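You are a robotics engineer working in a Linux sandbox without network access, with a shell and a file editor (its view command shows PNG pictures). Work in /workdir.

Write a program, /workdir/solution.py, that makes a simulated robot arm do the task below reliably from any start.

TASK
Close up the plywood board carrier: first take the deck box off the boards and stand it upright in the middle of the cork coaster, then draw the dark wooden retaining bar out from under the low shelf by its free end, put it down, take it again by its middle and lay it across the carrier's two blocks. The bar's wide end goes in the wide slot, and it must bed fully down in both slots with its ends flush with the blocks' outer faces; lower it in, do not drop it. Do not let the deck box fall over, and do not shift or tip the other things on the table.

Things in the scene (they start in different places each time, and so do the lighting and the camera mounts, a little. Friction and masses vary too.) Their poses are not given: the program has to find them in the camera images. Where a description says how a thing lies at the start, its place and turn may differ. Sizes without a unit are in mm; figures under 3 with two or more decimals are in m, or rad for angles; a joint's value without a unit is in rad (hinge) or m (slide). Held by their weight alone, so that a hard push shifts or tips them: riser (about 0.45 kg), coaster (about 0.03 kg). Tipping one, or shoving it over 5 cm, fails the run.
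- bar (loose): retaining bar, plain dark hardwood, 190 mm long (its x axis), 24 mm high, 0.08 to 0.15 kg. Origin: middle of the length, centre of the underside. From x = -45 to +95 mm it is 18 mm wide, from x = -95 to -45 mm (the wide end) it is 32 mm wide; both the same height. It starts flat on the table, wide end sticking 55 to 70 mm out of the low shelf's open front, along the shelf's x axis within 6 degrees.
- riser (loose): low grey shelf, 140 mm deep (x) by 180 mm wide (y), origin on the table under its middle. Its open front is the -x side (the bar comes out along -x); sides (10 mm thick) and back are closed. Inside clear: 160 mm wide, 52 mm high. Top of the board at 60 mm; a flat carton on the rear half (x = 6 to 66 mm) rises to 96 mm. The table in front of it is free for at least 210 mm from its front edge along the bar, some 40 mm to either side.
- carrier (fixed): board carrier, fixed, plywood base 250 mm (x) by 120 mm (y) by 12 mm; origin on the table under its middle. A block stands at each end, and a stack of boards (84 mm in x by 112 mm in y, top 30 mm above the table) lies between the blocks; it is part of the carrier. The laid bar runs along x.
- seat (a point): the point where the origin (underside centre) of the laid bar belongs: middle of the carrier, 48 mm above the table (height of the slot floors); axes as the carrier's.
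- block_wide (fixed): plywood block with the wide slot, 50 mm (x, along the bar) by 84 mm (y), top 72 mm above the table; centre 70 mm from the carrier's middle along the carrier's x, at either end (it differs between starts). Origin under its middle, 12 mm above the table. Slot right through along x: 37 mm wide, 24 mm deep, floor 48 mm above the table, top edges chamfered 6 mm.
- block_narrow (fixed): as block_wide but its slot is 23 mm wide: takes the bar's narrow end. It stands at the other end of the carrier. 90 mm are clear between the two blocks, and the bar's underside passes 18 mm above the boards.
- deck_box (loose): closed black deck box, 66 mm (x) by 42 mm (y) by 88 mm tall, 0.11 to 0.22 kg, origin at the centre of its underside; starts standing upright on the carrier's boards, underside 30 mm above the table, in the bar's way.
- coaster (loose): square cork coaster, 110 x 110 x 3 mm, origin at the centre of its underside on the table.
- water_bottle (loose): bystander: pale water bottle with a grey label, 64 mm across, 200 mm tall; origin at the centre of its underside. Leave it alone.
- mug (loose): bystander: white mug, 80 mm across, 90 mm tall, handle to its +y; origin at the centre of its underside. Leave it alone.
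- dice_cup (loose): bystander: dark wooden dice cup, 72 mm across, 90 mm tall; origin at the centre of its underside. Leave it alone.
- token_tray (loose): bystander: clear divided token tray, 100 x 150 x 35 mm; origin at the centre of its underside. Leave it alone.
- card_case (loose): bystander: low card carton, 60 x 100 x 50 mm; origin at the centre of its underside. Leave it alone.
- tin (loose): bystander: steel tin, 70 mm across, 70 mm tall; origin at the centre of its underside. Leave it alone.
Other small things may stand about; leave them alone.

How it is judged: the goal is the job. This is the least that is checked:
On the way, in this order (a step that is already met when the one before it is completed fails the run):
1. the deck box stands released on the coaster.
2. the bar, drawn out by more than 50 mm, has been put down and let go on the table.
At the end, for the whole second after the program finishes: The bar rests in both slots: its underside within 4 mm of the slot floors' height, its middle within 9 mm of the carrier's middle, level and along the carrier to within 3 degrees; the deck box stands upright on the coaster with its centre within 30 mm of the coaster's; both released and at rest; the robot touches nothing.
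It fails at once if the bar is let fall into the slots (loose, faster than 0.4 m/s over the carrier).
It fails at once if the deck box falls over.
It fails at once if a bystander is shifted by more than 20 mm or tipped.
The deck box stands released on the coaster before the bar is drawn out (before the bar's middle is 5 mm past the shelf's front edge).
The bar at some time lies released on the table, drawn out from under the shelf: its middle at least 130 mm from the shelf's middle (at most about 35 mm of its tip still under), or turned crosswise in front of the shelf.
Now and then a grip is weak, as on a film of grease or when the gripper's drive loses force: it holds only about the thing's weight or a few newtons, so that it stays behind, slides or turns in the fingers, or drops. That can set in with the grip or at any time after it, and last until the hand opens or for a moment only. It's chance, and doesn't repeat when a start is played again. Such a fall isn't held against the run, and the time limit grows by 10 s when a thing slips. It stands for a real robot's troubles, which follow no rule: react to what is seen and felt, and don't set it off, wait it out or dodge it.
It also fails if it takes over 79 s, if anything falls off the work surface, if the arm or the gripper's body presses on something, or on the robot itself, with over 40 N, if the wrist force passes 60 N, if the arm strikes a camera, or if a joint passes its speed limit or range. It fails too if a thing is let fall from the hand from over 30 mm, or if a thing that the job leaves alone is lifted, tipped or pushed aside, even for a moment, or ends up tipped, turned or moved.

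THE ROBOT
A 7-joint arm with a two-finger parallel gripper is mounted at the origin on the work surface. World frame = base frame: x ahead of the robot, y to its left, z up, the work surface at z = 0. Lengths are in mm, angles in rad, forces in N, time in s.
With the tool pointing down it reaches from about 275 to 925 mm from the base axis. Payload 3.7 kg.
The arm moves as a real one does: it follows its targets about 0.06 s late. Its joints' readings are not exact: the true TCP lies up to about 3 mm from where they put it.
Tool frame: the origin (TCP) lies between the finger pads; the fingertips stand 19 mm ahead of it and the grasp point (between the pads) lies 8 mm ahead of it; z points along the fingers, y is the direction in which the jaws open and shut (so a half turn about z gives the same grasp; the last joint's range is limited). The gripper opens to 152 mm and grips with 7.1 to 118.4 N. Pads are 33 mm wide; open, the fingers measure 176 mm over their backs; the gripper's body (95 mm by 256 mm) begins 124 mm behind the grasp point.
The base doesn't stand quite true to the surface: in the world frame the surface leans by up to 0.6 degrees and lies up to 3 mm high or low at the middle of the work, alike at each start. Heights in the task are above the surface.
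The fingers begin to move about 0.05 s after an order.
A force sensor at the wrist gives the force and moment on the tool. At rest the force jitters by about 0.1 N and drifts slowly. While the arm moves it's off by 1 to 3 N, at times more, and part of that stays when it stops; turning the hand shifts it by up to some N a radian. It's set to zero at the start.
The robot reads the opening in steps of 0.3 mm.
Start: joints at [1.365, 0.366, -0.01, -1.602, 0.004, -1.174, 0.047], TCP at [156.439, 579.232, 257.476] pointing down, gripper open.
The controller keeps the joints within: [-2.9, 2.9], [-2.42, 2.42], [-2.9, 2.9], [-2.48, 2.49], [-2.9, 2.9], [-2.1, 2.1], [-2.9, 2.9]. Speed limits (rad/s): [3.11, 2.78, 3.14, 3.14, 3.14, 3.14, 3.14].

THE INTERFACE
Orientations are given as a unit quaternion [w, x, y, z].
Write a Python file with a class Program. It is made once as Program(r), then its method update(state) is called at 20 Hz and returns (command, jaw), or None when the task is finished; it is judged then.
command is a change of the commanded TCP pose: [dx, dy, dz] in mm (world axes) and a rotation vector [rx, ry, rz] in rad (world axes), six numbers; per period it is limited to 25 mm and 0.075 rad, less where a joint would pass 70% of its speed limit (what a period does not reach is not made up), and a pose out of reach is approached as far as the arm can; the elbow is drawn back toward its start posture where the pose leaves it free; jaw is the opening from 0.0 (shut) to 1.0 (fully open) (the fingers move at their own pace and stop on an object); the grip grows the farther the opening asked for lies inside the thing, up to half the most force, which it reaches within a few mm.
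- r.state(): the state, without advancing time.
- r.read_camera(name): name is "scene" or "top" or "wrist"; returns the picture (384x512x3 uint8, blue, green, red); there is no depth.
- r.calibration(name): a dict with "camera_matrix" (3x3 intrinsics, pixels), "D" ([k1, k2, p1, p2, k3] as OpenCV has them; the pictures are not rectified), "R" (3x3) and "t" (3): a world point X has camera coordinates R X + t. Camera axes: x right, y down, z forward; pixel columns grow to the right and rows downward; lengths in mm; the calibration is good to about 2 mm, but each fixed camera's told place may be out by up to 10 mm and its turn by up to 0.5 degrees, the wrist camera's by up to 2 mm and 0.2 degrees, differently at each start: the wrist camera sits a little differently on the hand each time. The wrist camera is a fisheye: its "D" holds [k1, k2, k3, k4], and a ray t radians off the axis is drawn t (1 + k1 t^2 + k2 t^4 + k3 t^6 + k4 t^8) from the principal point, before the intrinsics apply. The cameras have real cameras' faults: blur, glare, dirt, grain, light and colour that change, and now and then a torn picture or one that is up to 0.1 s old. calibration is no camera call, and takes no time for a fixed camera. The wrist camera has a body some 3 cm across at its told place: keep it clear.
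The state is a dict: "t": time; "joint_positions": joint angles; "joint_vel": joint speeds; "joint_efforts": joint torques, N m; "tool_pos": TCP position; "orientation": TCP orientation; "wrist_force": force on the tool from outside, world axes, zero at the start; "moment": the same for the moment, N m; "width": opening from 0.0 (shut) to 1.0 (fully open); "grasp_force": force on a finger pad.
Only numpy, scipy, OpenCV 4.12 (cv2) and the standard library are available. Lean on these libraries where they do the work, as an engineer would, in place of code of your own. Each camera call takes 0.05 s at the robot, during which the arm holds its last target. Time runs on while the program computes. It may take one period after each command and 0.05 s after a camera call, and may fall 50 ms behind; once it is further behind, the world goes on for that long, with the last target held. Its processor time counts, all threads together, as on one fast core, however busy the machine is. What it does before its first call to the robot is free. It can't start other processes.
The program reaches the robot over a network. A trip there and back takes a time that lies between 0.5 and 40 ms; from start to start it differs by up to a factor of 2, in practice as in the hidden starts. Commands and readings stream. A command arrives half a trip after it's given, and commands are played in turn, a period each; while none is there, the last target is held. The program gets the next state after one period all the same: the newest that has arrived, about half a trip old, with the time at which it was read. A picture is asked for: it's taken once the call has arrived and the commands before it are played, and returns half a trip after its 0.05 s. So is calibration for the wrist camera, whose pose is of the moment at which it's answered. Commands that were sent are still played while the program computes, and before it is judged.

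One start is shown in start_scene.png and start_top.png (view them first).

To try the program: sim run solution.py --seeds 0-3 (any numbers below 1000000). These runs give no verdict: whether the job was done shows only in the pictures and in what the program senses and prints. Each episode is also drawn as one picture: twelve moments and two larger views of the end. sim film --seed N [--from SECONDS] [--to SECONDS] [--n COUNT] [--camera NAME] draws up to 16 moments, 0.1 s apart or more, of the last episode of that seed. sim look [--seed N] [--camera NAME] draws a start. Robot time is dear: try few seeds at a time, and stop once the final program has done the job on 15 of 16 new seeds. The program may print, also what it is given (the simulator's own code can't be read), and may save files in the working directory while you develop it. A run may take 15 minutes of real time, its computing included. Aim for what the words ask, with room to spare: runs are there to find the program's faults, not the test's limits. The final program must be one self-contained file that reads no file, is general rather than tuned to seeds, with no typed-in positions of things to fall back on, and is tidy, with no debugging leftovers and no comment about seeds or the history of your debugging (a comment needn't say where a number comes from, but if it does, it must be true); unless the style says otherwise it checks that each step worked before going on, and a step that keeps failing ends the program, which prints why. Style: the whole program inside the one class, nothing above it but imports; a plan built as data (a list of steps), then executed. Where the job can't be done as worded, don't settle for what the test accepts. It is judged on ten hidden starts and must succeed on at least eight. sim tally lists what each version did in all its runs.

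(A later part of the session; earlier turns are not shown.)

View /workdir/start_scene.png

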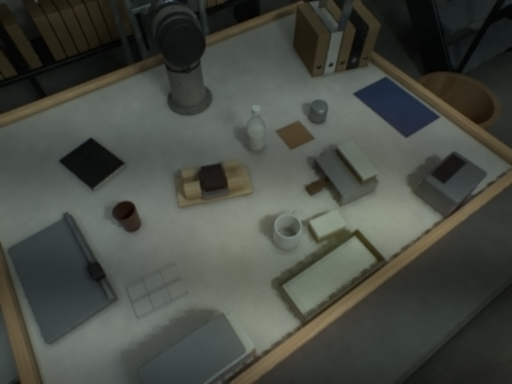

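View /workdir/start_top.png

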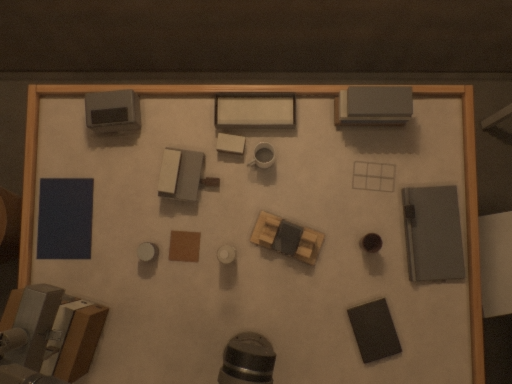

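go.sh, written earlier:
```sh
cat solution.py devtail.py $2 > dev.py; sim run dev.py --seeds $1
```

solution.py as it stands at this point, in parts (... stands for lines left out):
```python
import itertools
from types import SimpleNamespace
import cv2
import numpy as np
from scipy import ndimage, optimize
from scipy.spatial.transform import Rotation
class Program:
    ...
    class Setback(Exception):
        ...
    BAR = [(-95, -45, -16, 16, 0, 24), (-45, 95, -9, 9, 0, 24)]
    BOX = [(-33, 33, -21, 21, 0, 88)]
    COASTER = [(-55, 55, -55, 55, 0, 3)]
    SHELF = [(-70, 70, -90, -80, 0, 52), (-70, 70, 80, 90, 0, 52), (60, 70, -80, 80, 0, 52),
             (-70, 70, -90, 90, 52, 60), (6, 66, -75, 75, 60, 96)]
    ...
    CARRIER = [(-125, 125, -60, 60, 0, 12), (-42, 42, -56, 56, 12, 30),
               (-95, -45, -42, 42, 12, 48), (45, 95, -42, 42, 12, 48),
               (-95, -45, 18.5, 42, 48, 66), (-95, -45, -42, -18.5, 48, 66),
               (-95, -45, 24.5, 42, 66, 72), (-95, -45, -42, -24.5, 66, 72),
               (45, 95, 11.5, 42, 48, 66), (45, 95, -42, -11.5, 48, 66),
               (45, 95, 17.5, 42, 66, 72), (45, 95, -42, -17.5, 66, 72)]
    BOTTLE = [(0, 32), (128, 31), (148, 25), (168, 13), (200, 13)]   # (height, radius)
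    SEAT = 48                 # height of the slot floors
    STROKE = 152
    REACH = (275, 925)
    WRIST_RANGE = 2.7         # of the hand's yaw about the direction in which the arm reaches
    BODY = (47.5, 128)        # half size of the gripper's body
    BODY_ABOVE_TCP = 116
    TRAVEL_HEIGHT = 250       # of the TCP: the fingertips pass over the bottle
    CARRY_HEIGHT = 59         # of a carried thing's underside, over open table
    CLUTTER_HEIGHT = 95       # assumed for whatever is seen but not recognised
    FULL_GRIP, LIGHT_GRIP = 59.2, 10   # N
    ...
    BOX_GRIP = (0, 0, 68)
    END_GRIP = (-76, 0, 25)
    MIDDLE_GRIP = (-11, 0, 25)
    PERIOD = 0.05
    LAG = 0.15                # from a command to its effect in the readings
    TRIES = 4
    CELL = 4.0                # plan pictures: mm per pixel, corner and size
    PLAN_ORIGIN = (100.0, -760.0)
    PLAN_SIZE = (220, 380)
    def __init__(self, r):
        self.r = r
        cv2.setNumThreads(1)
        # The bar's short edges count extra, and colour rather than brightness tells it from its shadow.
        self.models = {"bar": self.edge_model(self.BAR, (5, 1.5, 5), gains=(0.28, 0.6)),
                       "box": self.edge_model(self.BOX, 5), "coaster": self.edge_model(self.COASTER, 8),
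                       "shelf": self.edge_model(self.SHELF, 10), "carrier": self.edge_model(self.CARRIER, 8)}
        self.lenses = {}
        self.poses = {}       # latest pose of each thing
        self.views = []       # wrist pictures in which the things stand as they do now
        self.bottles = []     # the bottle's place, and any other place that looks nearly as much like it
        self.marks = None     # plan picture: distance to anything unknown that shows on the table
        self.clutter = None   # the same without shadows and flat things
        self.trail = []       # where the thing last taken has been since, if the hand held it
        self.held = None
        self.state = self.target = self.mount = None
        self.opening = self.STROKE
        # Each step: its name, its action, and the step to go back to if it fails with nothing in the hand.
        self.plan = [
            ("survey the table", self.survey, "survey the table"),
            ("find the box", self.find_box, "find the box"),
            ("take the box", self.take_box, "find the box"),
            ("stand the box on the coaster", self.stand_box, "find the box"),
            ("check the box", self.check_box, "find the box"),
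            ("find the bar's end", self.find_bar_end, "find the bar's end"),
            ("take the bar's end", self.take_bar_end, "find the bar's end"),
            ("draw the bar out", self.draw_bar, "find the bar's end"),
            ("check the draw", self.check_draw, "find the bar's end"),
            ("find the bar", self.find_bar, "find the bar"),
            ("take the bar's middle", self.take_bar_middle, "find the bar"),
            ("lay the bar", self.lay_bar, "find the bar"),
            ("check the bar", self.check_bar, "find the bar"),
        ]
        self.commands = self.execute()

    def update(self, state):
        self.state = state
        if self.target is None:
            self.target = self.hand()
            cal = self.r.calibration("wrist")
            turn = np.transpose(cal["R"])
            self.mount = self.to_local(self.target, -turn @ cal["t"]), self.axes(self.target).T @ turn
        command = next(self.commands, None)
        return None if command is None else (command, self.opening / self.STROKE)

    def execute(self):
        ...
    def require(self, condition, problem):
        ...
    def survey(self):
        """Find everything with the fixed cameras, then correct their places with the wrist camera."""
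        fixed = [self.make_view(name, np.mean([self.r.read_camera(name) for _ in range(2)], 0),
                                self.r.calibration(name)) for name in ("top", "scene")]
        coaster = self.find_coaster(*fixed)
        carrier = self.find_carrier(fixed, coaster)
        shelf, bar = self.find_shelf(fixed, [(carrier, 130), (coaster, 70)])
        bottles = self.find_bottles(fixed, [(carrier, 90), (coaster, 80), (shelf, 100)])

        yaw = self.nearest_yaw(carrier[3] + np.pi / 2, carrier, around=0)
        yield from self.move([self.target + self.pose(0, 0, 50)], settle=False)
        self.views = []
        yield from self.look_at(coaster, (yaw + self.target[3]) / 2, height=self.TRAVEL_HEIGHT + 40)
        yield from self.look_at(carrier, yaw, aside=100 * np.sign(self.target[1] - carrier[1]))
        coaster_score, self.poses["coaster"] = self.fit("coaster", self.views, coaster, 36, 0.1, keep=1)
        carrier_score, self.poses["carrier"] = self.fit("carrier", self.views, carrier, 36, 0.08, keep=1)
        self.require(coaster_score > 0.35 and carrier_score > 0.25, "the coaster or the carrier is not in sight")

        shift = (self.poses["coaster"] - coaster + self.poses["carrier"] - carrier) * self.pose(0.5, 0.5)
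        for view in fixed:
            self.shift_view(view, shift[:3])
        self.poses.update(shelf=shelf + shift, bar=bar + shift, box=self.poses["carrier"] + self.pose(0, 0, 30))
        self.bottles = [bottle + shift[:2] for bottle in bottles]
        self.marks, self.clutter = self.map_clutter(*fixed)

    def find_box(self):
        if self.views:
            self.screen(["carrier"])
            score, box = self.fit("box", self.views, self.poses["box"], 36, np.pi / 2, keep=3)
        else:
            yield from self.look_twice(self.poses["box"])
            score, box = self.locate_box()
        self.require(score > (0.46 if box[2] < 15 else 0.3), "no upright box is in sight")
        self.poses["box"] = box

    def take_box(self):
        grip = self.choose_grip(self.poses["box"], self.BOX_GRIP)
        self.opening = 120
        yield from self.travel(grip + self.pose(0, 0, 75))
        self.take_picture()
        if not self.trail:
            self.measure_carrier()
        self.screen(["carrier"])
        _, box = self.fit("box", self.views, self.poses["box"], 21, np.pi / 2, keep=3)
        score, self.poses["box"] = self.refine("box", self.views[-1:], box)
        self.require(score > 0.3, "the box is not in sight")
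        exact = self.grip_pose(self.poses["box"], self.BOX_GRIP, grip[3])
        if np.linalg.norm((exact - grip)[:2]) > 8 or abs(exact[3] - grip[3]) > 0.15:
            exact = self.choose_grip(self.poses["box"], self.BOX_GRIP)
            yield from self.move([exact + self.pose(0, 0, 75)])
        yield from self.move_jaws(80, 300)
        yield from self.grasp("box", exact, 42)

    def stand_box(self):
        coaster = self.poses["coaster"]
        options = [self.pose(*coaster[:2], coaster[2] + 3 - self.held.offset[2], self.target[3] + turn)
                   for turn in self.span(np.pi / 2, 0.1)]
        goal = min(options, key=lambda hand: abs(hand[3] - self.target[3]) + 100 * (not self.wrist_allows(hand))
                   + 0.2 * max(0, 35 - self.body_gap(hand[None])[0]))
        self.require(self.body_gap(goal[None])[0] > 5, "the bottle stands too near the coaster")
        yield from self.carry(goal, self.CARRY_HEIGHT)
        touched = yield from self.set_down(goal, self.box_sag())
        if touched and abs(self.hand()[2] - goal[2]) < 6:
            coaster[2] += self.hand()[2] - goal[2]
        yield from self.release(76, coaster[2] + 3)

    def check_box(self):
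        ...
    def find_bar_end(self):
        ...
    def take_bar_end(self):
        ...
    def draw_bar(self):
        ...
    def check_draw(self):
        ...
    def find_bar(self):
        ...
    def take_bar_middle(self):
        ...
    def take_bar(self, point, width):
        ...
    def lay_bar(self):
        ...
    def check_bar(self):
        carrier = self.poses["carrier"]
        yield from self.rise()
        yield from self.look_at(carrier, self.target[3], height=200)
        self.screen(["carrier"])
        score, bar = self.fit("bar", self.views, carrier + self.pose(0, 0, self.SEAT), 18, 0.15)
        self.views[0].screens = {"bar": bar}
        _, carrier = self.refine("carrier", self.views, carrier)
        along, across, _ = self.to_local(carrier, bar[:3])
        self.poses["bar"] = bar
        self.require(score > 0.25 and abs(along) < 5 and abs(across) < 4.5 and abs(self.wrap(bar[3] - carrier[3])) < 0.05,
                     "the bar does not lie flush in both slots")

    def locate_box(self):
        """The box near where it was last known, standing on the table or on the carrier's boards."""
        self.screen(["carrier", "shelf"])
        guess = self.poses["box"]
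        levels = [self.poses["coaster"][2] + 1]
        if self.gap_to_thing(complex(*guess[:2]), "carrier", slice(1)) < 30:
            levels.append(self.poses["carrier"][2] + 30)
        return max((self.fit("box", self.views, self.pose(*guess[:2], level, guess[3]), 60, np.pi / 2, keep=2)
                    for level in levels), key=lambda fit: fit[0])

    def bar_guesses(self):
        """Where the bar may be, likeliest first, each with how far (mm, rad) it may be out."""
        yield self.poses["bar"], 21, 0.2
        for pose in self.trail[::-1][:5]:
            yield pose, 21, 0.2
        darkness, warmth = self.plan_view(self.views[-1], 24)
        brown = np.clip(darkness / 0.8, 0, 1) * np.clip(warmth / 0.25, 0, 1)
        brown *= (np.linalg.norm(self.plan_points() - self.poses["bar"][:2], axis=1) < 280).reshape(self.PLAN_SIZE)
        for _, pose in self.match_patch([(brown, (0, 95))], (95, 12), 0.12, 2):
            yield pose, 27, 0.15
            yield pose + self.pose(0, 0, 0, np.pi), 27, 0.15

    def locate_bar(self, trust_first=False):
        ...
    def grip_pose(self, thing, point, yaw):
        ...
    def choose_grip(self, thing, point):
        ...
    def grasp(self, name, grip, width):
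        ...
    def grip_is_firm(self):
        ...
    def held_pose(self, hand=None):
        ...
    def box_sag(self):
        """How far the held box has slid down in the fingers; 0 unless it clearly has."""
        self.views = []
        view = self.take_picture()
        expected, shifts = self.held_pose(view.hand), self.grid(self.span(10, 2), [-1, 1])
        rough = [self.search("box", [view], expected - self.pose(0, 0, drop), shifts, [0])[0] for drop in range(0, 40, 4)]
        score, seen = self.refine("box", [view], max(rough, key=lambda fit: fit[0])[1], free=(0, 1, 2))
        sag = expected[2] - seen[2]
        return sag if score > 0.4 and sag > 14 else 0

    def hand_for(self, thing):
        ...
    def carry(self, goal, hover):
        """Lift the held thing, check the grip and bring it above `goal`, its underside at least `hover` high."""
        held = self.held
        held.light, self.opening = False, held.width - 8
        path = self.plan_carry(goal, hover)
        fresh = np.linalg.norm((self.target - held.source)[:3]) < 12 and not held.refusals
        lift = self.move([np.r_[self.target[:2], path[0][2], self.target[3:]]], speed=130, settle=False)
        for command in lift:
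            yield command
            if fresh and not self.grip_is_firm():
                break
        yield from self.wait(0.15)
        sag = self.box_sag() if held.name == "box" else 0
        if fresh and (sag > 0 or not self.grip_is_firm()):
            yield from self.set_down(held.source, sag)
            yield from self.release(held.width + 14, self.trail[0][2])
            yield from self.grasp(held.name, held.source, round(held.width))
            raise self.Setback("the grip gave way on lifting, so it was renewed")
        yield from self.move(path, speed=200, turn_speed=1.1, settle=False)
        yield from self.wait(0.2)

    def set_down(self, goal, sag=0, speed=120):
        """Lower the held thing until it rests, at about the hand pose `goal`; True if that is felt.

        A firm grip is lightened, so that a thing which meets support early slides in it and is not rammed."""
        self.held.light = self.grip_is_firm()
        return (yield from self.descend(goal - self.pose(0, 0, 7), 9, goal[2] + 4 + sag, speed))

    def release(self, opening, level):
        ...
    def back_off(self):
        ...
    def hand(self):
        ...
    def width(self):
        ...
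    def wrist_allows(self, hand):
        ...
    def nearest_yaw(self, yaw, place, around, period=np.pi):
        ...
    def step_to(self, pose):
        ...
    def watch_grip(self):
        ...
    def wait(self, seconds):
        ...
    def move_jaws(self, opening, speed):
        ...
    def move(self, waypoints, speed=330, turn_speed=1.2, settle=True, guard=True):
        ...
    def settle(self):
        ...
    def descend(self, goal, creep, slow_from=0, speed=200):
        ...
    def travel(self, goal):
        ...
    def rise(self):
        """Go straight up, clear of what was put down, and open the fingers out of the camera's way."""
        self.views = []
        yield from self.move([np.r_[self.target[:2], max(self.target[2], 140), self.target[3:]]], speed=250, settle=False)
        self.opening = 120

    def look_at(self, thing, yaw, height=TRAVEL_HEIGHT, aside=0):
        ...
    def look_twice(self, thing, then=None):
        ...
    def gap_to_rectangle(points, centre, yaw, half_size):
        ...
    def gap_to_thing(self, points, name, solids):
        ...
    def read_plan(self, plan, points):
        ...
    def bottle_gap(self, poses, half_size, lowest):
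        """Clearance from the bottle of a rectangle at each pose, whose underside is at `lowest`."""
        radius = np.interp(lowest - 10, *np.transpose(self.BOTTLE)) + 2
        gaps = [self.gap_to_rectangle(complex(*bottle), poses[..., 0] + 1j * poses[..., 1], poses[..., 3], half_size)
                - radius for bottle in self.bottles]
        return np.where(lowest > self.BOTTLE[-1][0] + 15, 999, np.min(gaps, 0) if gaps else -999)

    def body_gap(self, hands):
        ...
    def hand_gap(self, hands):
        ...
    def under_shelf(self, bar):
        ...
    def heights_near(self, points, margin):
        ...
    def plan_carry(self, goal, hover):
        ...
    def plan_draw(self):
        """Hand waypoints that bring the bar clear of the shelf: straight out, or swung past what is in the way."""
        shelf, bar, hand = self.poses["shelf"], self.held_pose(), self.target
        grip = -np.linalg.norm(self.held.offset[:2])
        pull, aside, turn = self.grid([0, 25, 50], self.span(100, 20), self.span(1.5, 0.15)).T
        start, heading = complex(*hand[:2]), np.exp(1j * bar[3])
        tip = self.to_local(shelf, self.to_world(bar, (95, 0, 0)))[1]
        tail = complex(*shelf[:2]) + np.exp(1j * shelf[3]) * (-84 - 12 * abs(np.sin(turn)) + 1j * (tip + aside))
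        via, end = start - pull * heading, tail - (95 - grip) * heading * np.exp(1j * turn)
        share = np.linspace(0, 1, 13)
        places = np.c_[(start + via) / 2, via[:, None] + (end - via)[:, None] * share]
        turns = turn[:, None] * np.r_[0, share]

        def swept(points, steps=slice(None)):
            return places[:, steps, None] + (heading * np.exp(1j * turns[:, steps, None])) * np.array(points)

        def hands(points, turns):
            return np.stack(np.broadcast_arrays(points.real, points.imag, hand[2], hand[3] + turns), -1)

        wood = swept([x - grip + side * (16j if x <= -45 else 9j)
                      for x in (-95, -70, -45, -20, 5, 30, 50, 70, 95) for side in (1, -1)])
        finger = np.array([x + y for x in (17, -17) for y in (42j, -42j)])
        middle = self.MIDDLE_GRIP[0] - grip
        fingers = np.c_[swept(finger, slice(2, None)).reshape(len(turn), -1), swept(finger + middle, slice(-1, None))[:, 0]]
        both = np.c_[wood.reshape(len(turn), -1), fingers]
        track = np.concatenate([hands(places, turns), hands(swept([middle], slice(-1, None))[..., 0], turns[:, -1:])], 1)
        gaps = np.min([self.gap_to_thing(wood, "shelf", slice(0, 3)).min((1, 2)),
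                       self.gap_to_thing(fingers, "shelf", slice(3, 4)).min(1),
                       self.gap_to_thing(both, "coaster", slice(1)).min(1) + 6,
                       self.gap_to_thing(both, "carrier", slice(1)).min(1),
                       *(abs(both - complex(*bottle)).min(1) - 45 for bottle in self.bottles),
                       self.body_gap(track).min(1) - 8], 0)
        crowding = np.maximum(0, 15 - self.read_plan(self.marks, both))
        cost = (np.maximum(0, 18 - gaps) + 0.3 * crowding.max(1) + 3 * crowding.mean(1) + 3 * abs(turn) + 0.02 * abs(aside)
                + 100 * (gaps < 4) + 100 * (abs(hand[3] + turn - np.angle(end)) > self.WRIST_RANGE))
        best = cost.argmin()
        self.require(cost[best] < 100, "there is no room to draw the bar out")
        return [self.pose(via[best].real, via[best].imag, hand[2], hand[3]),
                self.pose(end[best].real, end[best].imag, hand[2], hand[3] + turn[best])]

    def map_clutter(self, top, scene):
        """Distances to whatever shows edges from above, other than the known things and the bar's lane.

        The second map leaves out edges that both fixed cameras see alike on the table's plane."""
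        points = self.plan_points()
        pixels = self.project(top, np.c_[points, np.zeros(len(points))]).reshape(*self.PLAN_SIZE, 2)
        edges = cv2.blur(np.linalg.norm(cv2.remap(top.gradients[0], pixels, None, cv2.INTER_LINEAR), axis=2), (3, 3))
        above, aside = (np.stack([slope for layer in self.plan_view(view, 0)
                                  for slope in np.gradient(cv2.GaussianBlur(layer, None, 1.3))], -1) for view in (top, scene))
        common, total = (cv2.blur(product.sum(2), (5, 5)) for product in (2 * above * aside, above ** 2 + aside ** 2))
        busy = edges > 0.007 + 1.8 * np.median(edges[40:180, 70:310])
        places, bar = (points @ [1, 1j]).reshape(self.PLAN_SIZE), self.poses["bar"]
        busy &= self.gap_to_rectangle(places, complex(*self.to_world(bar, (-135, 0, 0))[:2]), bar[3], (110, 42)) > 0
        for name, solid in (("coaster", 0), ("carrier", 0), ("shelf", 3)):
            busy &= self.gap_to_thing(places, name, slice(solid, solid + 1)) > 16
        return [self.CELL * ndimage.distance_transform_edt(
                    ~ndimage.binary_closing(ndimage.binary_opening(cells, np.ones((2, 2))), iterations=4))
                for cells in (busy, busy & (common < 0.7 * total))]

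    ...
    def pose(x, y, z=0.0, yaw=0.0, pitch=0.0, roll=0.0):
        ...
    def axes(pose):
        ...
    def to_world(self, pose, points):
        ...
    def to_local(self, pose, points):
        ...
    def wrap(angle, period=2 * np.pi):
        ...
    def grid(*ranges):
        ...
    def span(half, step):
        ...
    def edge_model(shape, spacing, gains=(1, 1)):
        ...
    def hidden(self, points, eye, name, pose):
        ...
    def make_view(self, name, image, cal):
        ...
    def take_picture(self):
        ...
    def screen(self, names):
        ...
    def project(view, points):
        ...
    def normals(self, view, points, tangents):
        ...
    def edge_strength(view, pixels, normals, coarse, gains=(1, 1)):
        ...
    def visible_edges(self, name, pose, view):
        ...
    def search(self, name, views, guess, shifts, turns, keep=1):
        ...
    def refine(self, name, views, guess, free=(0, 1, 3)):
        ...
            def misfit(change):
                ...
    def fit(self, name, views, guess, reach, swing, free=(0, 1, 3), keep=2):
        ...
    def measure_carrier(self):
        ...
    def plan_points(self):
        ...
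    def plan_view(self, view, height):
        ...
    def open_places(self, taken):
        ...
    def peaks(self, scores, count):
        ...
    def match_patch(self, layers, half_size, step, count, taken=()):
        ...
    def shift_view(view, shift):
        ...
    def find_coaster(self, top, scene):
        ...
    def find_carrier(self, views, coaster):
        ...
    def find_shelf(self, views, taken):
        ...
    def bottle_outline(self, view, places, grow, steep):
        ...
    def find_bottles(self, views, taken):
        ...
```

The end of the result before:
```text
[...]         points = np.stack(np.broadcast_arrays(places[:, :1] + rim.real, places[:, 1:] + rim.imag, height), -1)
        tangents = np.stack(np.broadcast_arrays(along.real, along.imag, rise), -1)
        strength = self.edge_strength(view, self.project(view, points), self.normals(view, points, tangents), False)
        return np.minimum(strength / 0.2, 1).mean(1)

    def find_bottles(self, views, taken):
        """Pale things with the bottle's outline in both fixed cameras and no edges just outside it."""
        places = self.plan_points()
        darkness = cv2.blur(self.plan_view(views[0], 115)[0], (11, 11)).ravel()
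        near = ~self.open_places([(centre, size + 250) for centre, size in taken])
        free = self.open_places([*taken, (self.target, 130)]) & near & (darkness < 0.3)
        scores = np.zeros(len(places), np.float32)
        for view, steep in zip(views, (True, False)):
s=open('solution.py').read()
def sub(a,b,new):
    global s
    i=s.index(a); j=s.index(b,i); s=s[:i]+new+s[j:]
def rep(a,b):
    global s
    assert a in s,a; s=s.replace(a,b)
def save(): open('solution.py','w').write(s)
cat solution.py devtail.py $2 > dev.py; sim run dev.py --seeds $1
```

```bash
cd /workdir; cp solution.py sol_v8.py; cat > e1.py <<'EOF'
exec(open('ed.py').read())
rep('''        fixed = [self.make_view(name, np''','''        if self.views:
            yield from self.travel(self.home)
        fixed = [self.make_view(name, np''')
rep('''        self.state = self.target = self.mount = None''','''        self.state = self.target = self.home = self.mount = None''')
rep('''            self.target = self.hand()
            cal''','''            self.target, self.home = self.hand(), self.hand()
            cal''')
rep('''        if self.views:
            yield from self.travel(self.home)
''','''        if np.any(self.target != self.home):      # out of the fixed cameras' way
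            yield from self.move([np.r_[self.home[:2], self.target[2], self.home[3:]], self.home])
''')
sub('    def find_box(self):','    def take_box(self):','''    def find_box(self):
        if not self.views:
            yield from self.look_twice(self.poses["box"])
        self.screen(["carrier", "shelf"])
        guess = self.poses["box"]
        gap = self.gap_to_thing(complex(*guess[:2]), "carrier", slice(1))
        levels = [self.poses["coaster"][2] + 1] * int(gap > -10) + [self.poses["carrier"][2] + 30] * int(gap < 30)
        score, box = max((self.fit("box", self.views, self.pose(*guess[:2], level, guess[3]), 60 if self.trail else 36,
                                   np.pi / 2, keep=3) for level in levels), key=lambda fit: fit[0])
        # A box that has been in the hand may have fallen, so it has to match better.
        self.require(score > (0.2 if not self.trail else 0.3 if box[2] > 15 else 0.46), "no upright box is in sight")
        self.poses["box"] = box

''')
sub('    def take_box(self):','    def stand_box(self):','''    def take_box(self):
        """Hover over the box and look again until the hand is square above it."""
        grip = self.choose_grip(self.poses["box"], self.BOX_GRIP)
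        self.opening = 120
        for look in itertools.count(1):
            yield from self.travel(grip + self.pose(0, 0, 75))
            self.take_picture()
            if not self.trail:
                self.measure_carrier()
            self.screen(["carrier"])
            _, box = self.fit("box", self.views, self.poses["box"], 21, np.pi / 2, keep=3)
            score, self.poses["box"] = self.refine("box", self.views[-1:], box)
            self.require(score > 0.25, "the box is not in sight")
            exact = self.grip_pose(self.poses["box"], self.BOX_GRIP, grip[3])
            if np.linalg.norm((exact - grip)[:2]) < 8 and abs(exact[3] - grip[3]) < 0.15:
                break
            self.require(look < self.TRIES, "the pictures of the box do not agree")
            grip = self.choose_grip(self.poses["box"], self.BOX_GRIP)
        yield from self.move_jaws(80, 300)
        yield from self.grasp("box", exact, 42)

''')
sub('    def locate_box(self):','    def bar_guesses','')
rep('yield self.poses["bar"], 21, 0.2','yield self.poses["bar"], 39 if self.trail else 21, 0.2')
rep('yield from self.set_down(held.source, sag)','yield from self.set_down(held.source, sag, beyond=1)')
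rep('def set_down(self, goal, sag=0, speed=120):','def set_down(self, goal, sag=0, speed=120, beyond=7):')
rep('goal - self.pose(0, 0, 7), 9,','goal - self.pose(0, 0, beyond), 9,')
rep('self.BOTTLE[-1][0] + 15, 999','self.BOTTLE[-1][0] + 8, 999')
rep('''        crowding = np.maximum(0, 15 - self.read_plan(self.marks, both))
        cost = (np.maximum(0, 18 - gaps) + 0.3 * crowding.max(1) + 3 * crowding.mean(1) + 3 * abs(turn) + 0.02 * abs(aside)
''','''        crowding = np.maximum(0, 15 - self.read_plan(self.marks, both))
        drawn = abs(swept([-grip], slice(-1, None)).ravel() - complex(*shelf[:2]))
        cost = (np.maximum(0, 18 - gaps) + 0.3 * crowding.max(1) + 3 * crowding.mean(1)
                + 3 * abs(turn) + 0.02 * abs(aside) + np.maximum(0, 140 - drawn)
''')
save()
EOF
python3 e1.py; sed -n 715,765p solution.py; tail -22 solution.py; cat devtail.py | head -70; awk 'length>120{print FILENAME": "FNR": "length}' solution.py
```

```text
    @staticmethod
    def edge_model(shape, spacing, gains=(1, 1)):
        """Points along a shape's convex edges, their directions, and the weights of brightness and warmth."""
        solids = np.array(shape, float).reshape(-1, 3, 2)
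        points, tangents = [], []
        for solid, axis in itertools.product(solids, range(3)):
            a, b = (axis + 1) % 3, (axis + 2) % 3
            n = max(1, round(np.ptp(solid[axis]) / np.broadcast_to(spacing, 3)[axis]))
            along = solid[axis, 0] + (np.arange(n) + 0.5) / n * np.ptp(solid[axis])
            around = np.zeros((4, 3))
            around[:, [a, b]] = list(itertools.product((-0.2, 0.2), repeat=2))
            for u, v, s in itertools.product(solid[a], solid[b], along):
                point = np.zeros(3)
                point[[axis, a, b]] = s, u, v
                probes = (point + around)[:, None]
                if ((probes > solids[..., 0]) & (probes < solids[..., 1])).all(2).any(1).sum() == 1:
                    points.append(point)
                    tangents.append(np.eye(3)[axis])
        return SimpleNamespace(solids=solids, points=np.array(points), tangents=np.array(tangents), gains=gains)

    def hidden(self, points, eye, name, pose):
        """Which world points the thing `name` at `pose` hides from `eye`."""
        solids = self.models[name].solids + [0.2, -0.2]
        start = self.to_local(pose, points)
        ray = self.to_local(pose, eye) - start + 1e-9
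        low = (solids[:, None, :, 0] - start) / ray
        high = (solids[:, None, :, 1] - start) / ray
        enter, leave = np.minimum(low, high).max(2), np.maximum(low, high).min(2)
        return ((enter < leave) & (leave > 0)).any(0)

    # ---------------------------------------------------------------- pictures and model fitting

    def make_view(self, name, image, cal):
        """A rectified picture: log brightness and warmth (red over blue), and their gradients."""
        if name not in self.lenses:
            lens, distortion = np.array(cal["camera_matrix"], float), np.array(cal["D"], float)
            pinhole, size, rectifier = lens.copy(), (512, 384), cv2.initUndistortRectifyMap
            if name == "wrist":
                pinhole[:2, 2] += 64, 28
                size, rectifier = (640, 312), cv2.fisheye.initUndistortRectifyMap
            self.lenses[name] = pinhole, rectifier(lens, distortion, np.eye(3), pinhole, size, cv2.CV_32FC1)
        pinhole, (map_u, map_v) = self.lenses[name]
        image = cv2.remap(np.float32(image), map_u, map_v, cv2.INTER_CUBIC, borderMode=cv2.BORDER_REPLICATE)
        middle = image[100:280:4, 100:-100:4].reshape(-1, 3)
        table = middle[np.argsort(middle[:, 1])[len(middle) // 2:len(middle) * 9 // 10]].mean(0)
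        log = np.log(np.maximum(image, 0) / np.maximum(table, 1) + 0.08)
        tone = cv2.transform(log, np.float32([[0.25, 0.5, 0.25], [-1, 0, 1]]))
        gradients = []
        for sigma in (0.8, 1.8):
            smooth = cv2.GaussianBlur(tone, None, sigma)
            gradients.append(cv2.merge([cv2.Sobel(smooth, -1, *order, scale=(0.6 + sigma / 2) / 8)
            rim, along, rise = side * at, side * (above - below) / 8, 1
        points = np.stack(np.broadcast_arrays(places[:, :1] + rim.real, places[:, 1:] + rim.imag, height), -1)
        tangents = np.stack(np.broadcast_arrays(along.real, along.imag, rise), -1)
        strength = self.edge_strength(view, self.project(view, points), self.normals(view, points, tangents), False)
        return np.minimum(strength / 0.2, 1).mean(1)

    def find_bottles(self, views, taken):
        """Pale things with the bottle's outline in both fixed cameras and no edges just outside it."""
        places = self.plan_points()
        darkness = cv2.blur(self.plan_view(views[0], 115)[0], (11, 11)).ravel()
        near = ~self.open_places([(centre, size + 250) for centre, size in taken])
        free = self.open_places([*taken, (self.target, 130)]) & near & (darkness < 0.3)
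        scores = np.zeros(len(places), np.float32)
        for view, steep in zip(views, (True, False)):
            fits = np.zeros_like(scores)
            for part in np.array_split(np.flatnonzero(free), 3):
                fits[part] = (self.bottle_outline(view, places[part], 0, steep)
                              - 0.6 * self.bottle_outline(view, places[part], 13, steep))
            fits = cv2.dilate(fits.reshape(self.PLAN_SIZE), np.ones((3, 3)))
            scores += cv2.GaussianBlur(fits, None, 0.8).ravel()
            free &= cv2.dilate(fits, np.ones((5, 5))).ravel() > 0.3
        return [places[i] for i in self.peaks(scores, 3) if scores[i] > scores.max() - 0.1]


import pickle as _pk, time as _tm
_Base = Program
class Program(_Base):
    class _R:
        def __init__(s, r, o): s.r, s.o = r, o
        def __getattr__(s, n): return getattr(s.r, n)
    def __init__(self, r):
        self.L = dict(ticks=[], views=[], fits=[], steps=[], plans=[])
        self.file = f'/workdir/runs/{_tm.time():.6f}.pkl'
        self._depth = 0; self._nv = 0
        super().__init__(r)
        np.set_printoptions(precision=2, suppress=True, linewidth=200)
        def wrap(n, a):
            def g():
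                self.L['steps'].append((self.state['t'], n))
                yield from a()
            return g
        self.plan = [(n, wrap(n, a), f) for n, a, f in self.plan]
        print(self.file)
    def make_view(self, name, image, cal):
        v = super().make_view(name, image, cal)
        v.id = len(self.L['views'])
        self.L['views'].append((name, np.uint8(image), cal, dict(self.state)))
        return v
    def _rec(self, kind, f, name, views, guess, *a, **k):
        self._depth += 1
        res = f(name, views, guess, *a, **k)
        self._depth -= 1
        if not self._depth and self.L['views'][views[0].id][0] == 'wrist':
            self.L['fits'].append(dict(t=self.state['t'], kind=kind, name=name, views=[v.id for v in views], screens=[dict(v.screens) for v in views], guess=guess.copy(), a=a, k=k, score=res[0], pose=res[1].copy()))
        return res
    def fit(self, *a, **k): return self._rec('fit', super().fit, *a, **k)
    def refine(self, *a, **k): return self._rec('refine', super().refine, *a, **k)
    def plan_draw(self):
        p = super().plan_draw(); self.L['plans'].append(('draw', self.target.copy(), p, dict(self.poses))); return p
    def plan_carry(self, *a):
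        p = super().plan_carry(*a); self.L['plans'].append(('carry', self.target.copy(), p, dict(self.poses))); return p
    def update(self, state):
        try:
            out = super().update(state)
        except Exception:
            import traceback; print(traceback.format_exc()); out = None
        self.L['ticks'].append((dict(state), self.target.copy(), self.opening, self.held and self.held.name))
        if out is None or len(self.L['ticks']) % 100 == 0 or self._nv != len(self.L['views']) or abs(state['wrist_force']).max() > 30:
            self._nv = len(self.L['views'])
            self.L.update(poses=self.poses, bottles=self.bottles, clutter=None if self.clutter is None else np.float16(self.clutter), mount=self.mount)
            _pk.dump(self.L, open(self.file, 'wb'))
        return out
solution.py: 293: 122
solution.py: 368: 122
solution.py: 532: 122
solution.py: 648: 124
solution.py: 650: 121
solution.py: 675: 126
```

```bash
cd /workdir; cat > e2.py <<'EOF'
exec(open('ed.py').read())
rep('''        self.require(score > 0.25 and abs(along) < 5 and abs(across) < 4.5 and abs(self.wrap(bar[3] - carrier[3])) < 0.05,
                     "the bar does not lie flush in both slots")''','''        flush = abs(along) < 5 and abs(across) < 4.5 and abs(self.wrap(bar[3] - carrier[3])) < 0.05
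        self.require(score > 0.25 and flush, "the bar does not lie flush in both slots")''')
rep('''        rough = [self.search("box", [view], expected - self.pose(0, 0, drop), shifts, [0])[0] for drop in range(0, 40, 4)]''','''        rough = [self.search("box", [view], expected - self.pose(0, 0, drop), shifts, [0])[0]
                 for drop in range(0, 40, 4)]''')
rep('''        yield from self.move([np.r_[self.target[:2], max(self.target[2], 140), self.target[3:]]], speed=250, settle=False)''','''        above = np.r_[self.target[:2], max(self.target[2], 140), self.target[3:]]
        yield from self.move([above], speed=250, settle=False)''')
sub('        fingers = np.c_[swept(finger, slice(2','        gaps = np.min([self.gap_to_thing(wood','''        last = slice(-1, None)
        fingers = np.c_[swept(finger, slice(2, None)).reshape(len(turn), -1), swept(finger + middle, last)[:, 0]]
        both = np.c_[wood.reshape(len(turn), -1), fingers]
        track = np.concatenate([hands(places, turns), hands(swept([middle], last)[..., 0], turns[:, last])], 1)
''')
rep('swept([-grip], slice(-1, None))','swept([-grip], last)')
rep('''                                  for slope in np.gradient(cv2.GaussianBlur(layer, None, 1.3))], -1) for view in (top, scene))''','''                                  for slope in np.gradient(cv2.GaussianBlur(layer, None, 1.3))], -1)
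                        for view in (top, scene))''')
save()
EOF
python3 e2.py; awk 'length>120{print FILENAME": "FNR": "length}' solution.py; python3 -m pyflakes solution.py; for f in $(grep -oP '(?<=def )\w+' solution.py); do n=$(grep -c "\b$f\b" solution.py); [ $n -lt 2 ] && echo unused $f; done;  for f in $(grep -oP '^    [A-Z_]+(?=[ ,])' solution.py); do n=$(grep -c "\b$f\b" solution.py); [ $n -lt 2 ] && echo unused $f; done; md5sum solution.py; sh go.sh 31-34
```

```text
unused __init__
982b339ceef0804f8bcd1522eac9e5c9  solution.py
seed 31: ran (45.98 s, 1.29 s of it while the program computed)
  peaks (forces smoothed over 0.04 s; joint_speed as a share of its limit): {'wrist_N': 15.89, 'joint_speed': 0.43}
  printed:
    /workdir/runs/1799225809.992160.pkl
    Done at 44.6 s.
seed 32: ran (42.93 s, 1.28 s of it while the program computed)
  peaks (forces smoothed over 0.04 s; joint_speed as a share of its limit): {'wrist_N': 18.27, 'joint_speed': 0.42}
  printed:
    /workdir/runs/1799225809.991554.pkl
    Done at 41.5 s.
seed 33: ran (44.08 s, 1.37 s of it while the program computed)
  peaks (forces smoothed over 0.04 s; joint_speed as a share of its limit): {'wrist_N': 16.82, 'joint_speed': 0.41}
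  printed:
    /workdir/runs/1799225809.991245.pkl
    Done at 42.7 s.
seed 34: ran (43.31 s, 1.27 s of it while the program computed)
  peaks (forces smoothed over 0.04 s; joint_speed as a share of its limit): {'wrist_N': 14.33, 'joint_speed': 0.42}
  printed:
    /workdir/runs/1799225809.993430.pkl
    Done at 41.9 s.
seed 31 drawn, picture: /workdir/pics/film_49_31.png
seed 32 drawn, picture: /workdir/pics/film_49_32.png
seed 33 drawn, picture: /workdir/pics/film_49_33.png
seed 34 drawn, picture: /workdir/pics/film_49_34.png
4 run
```

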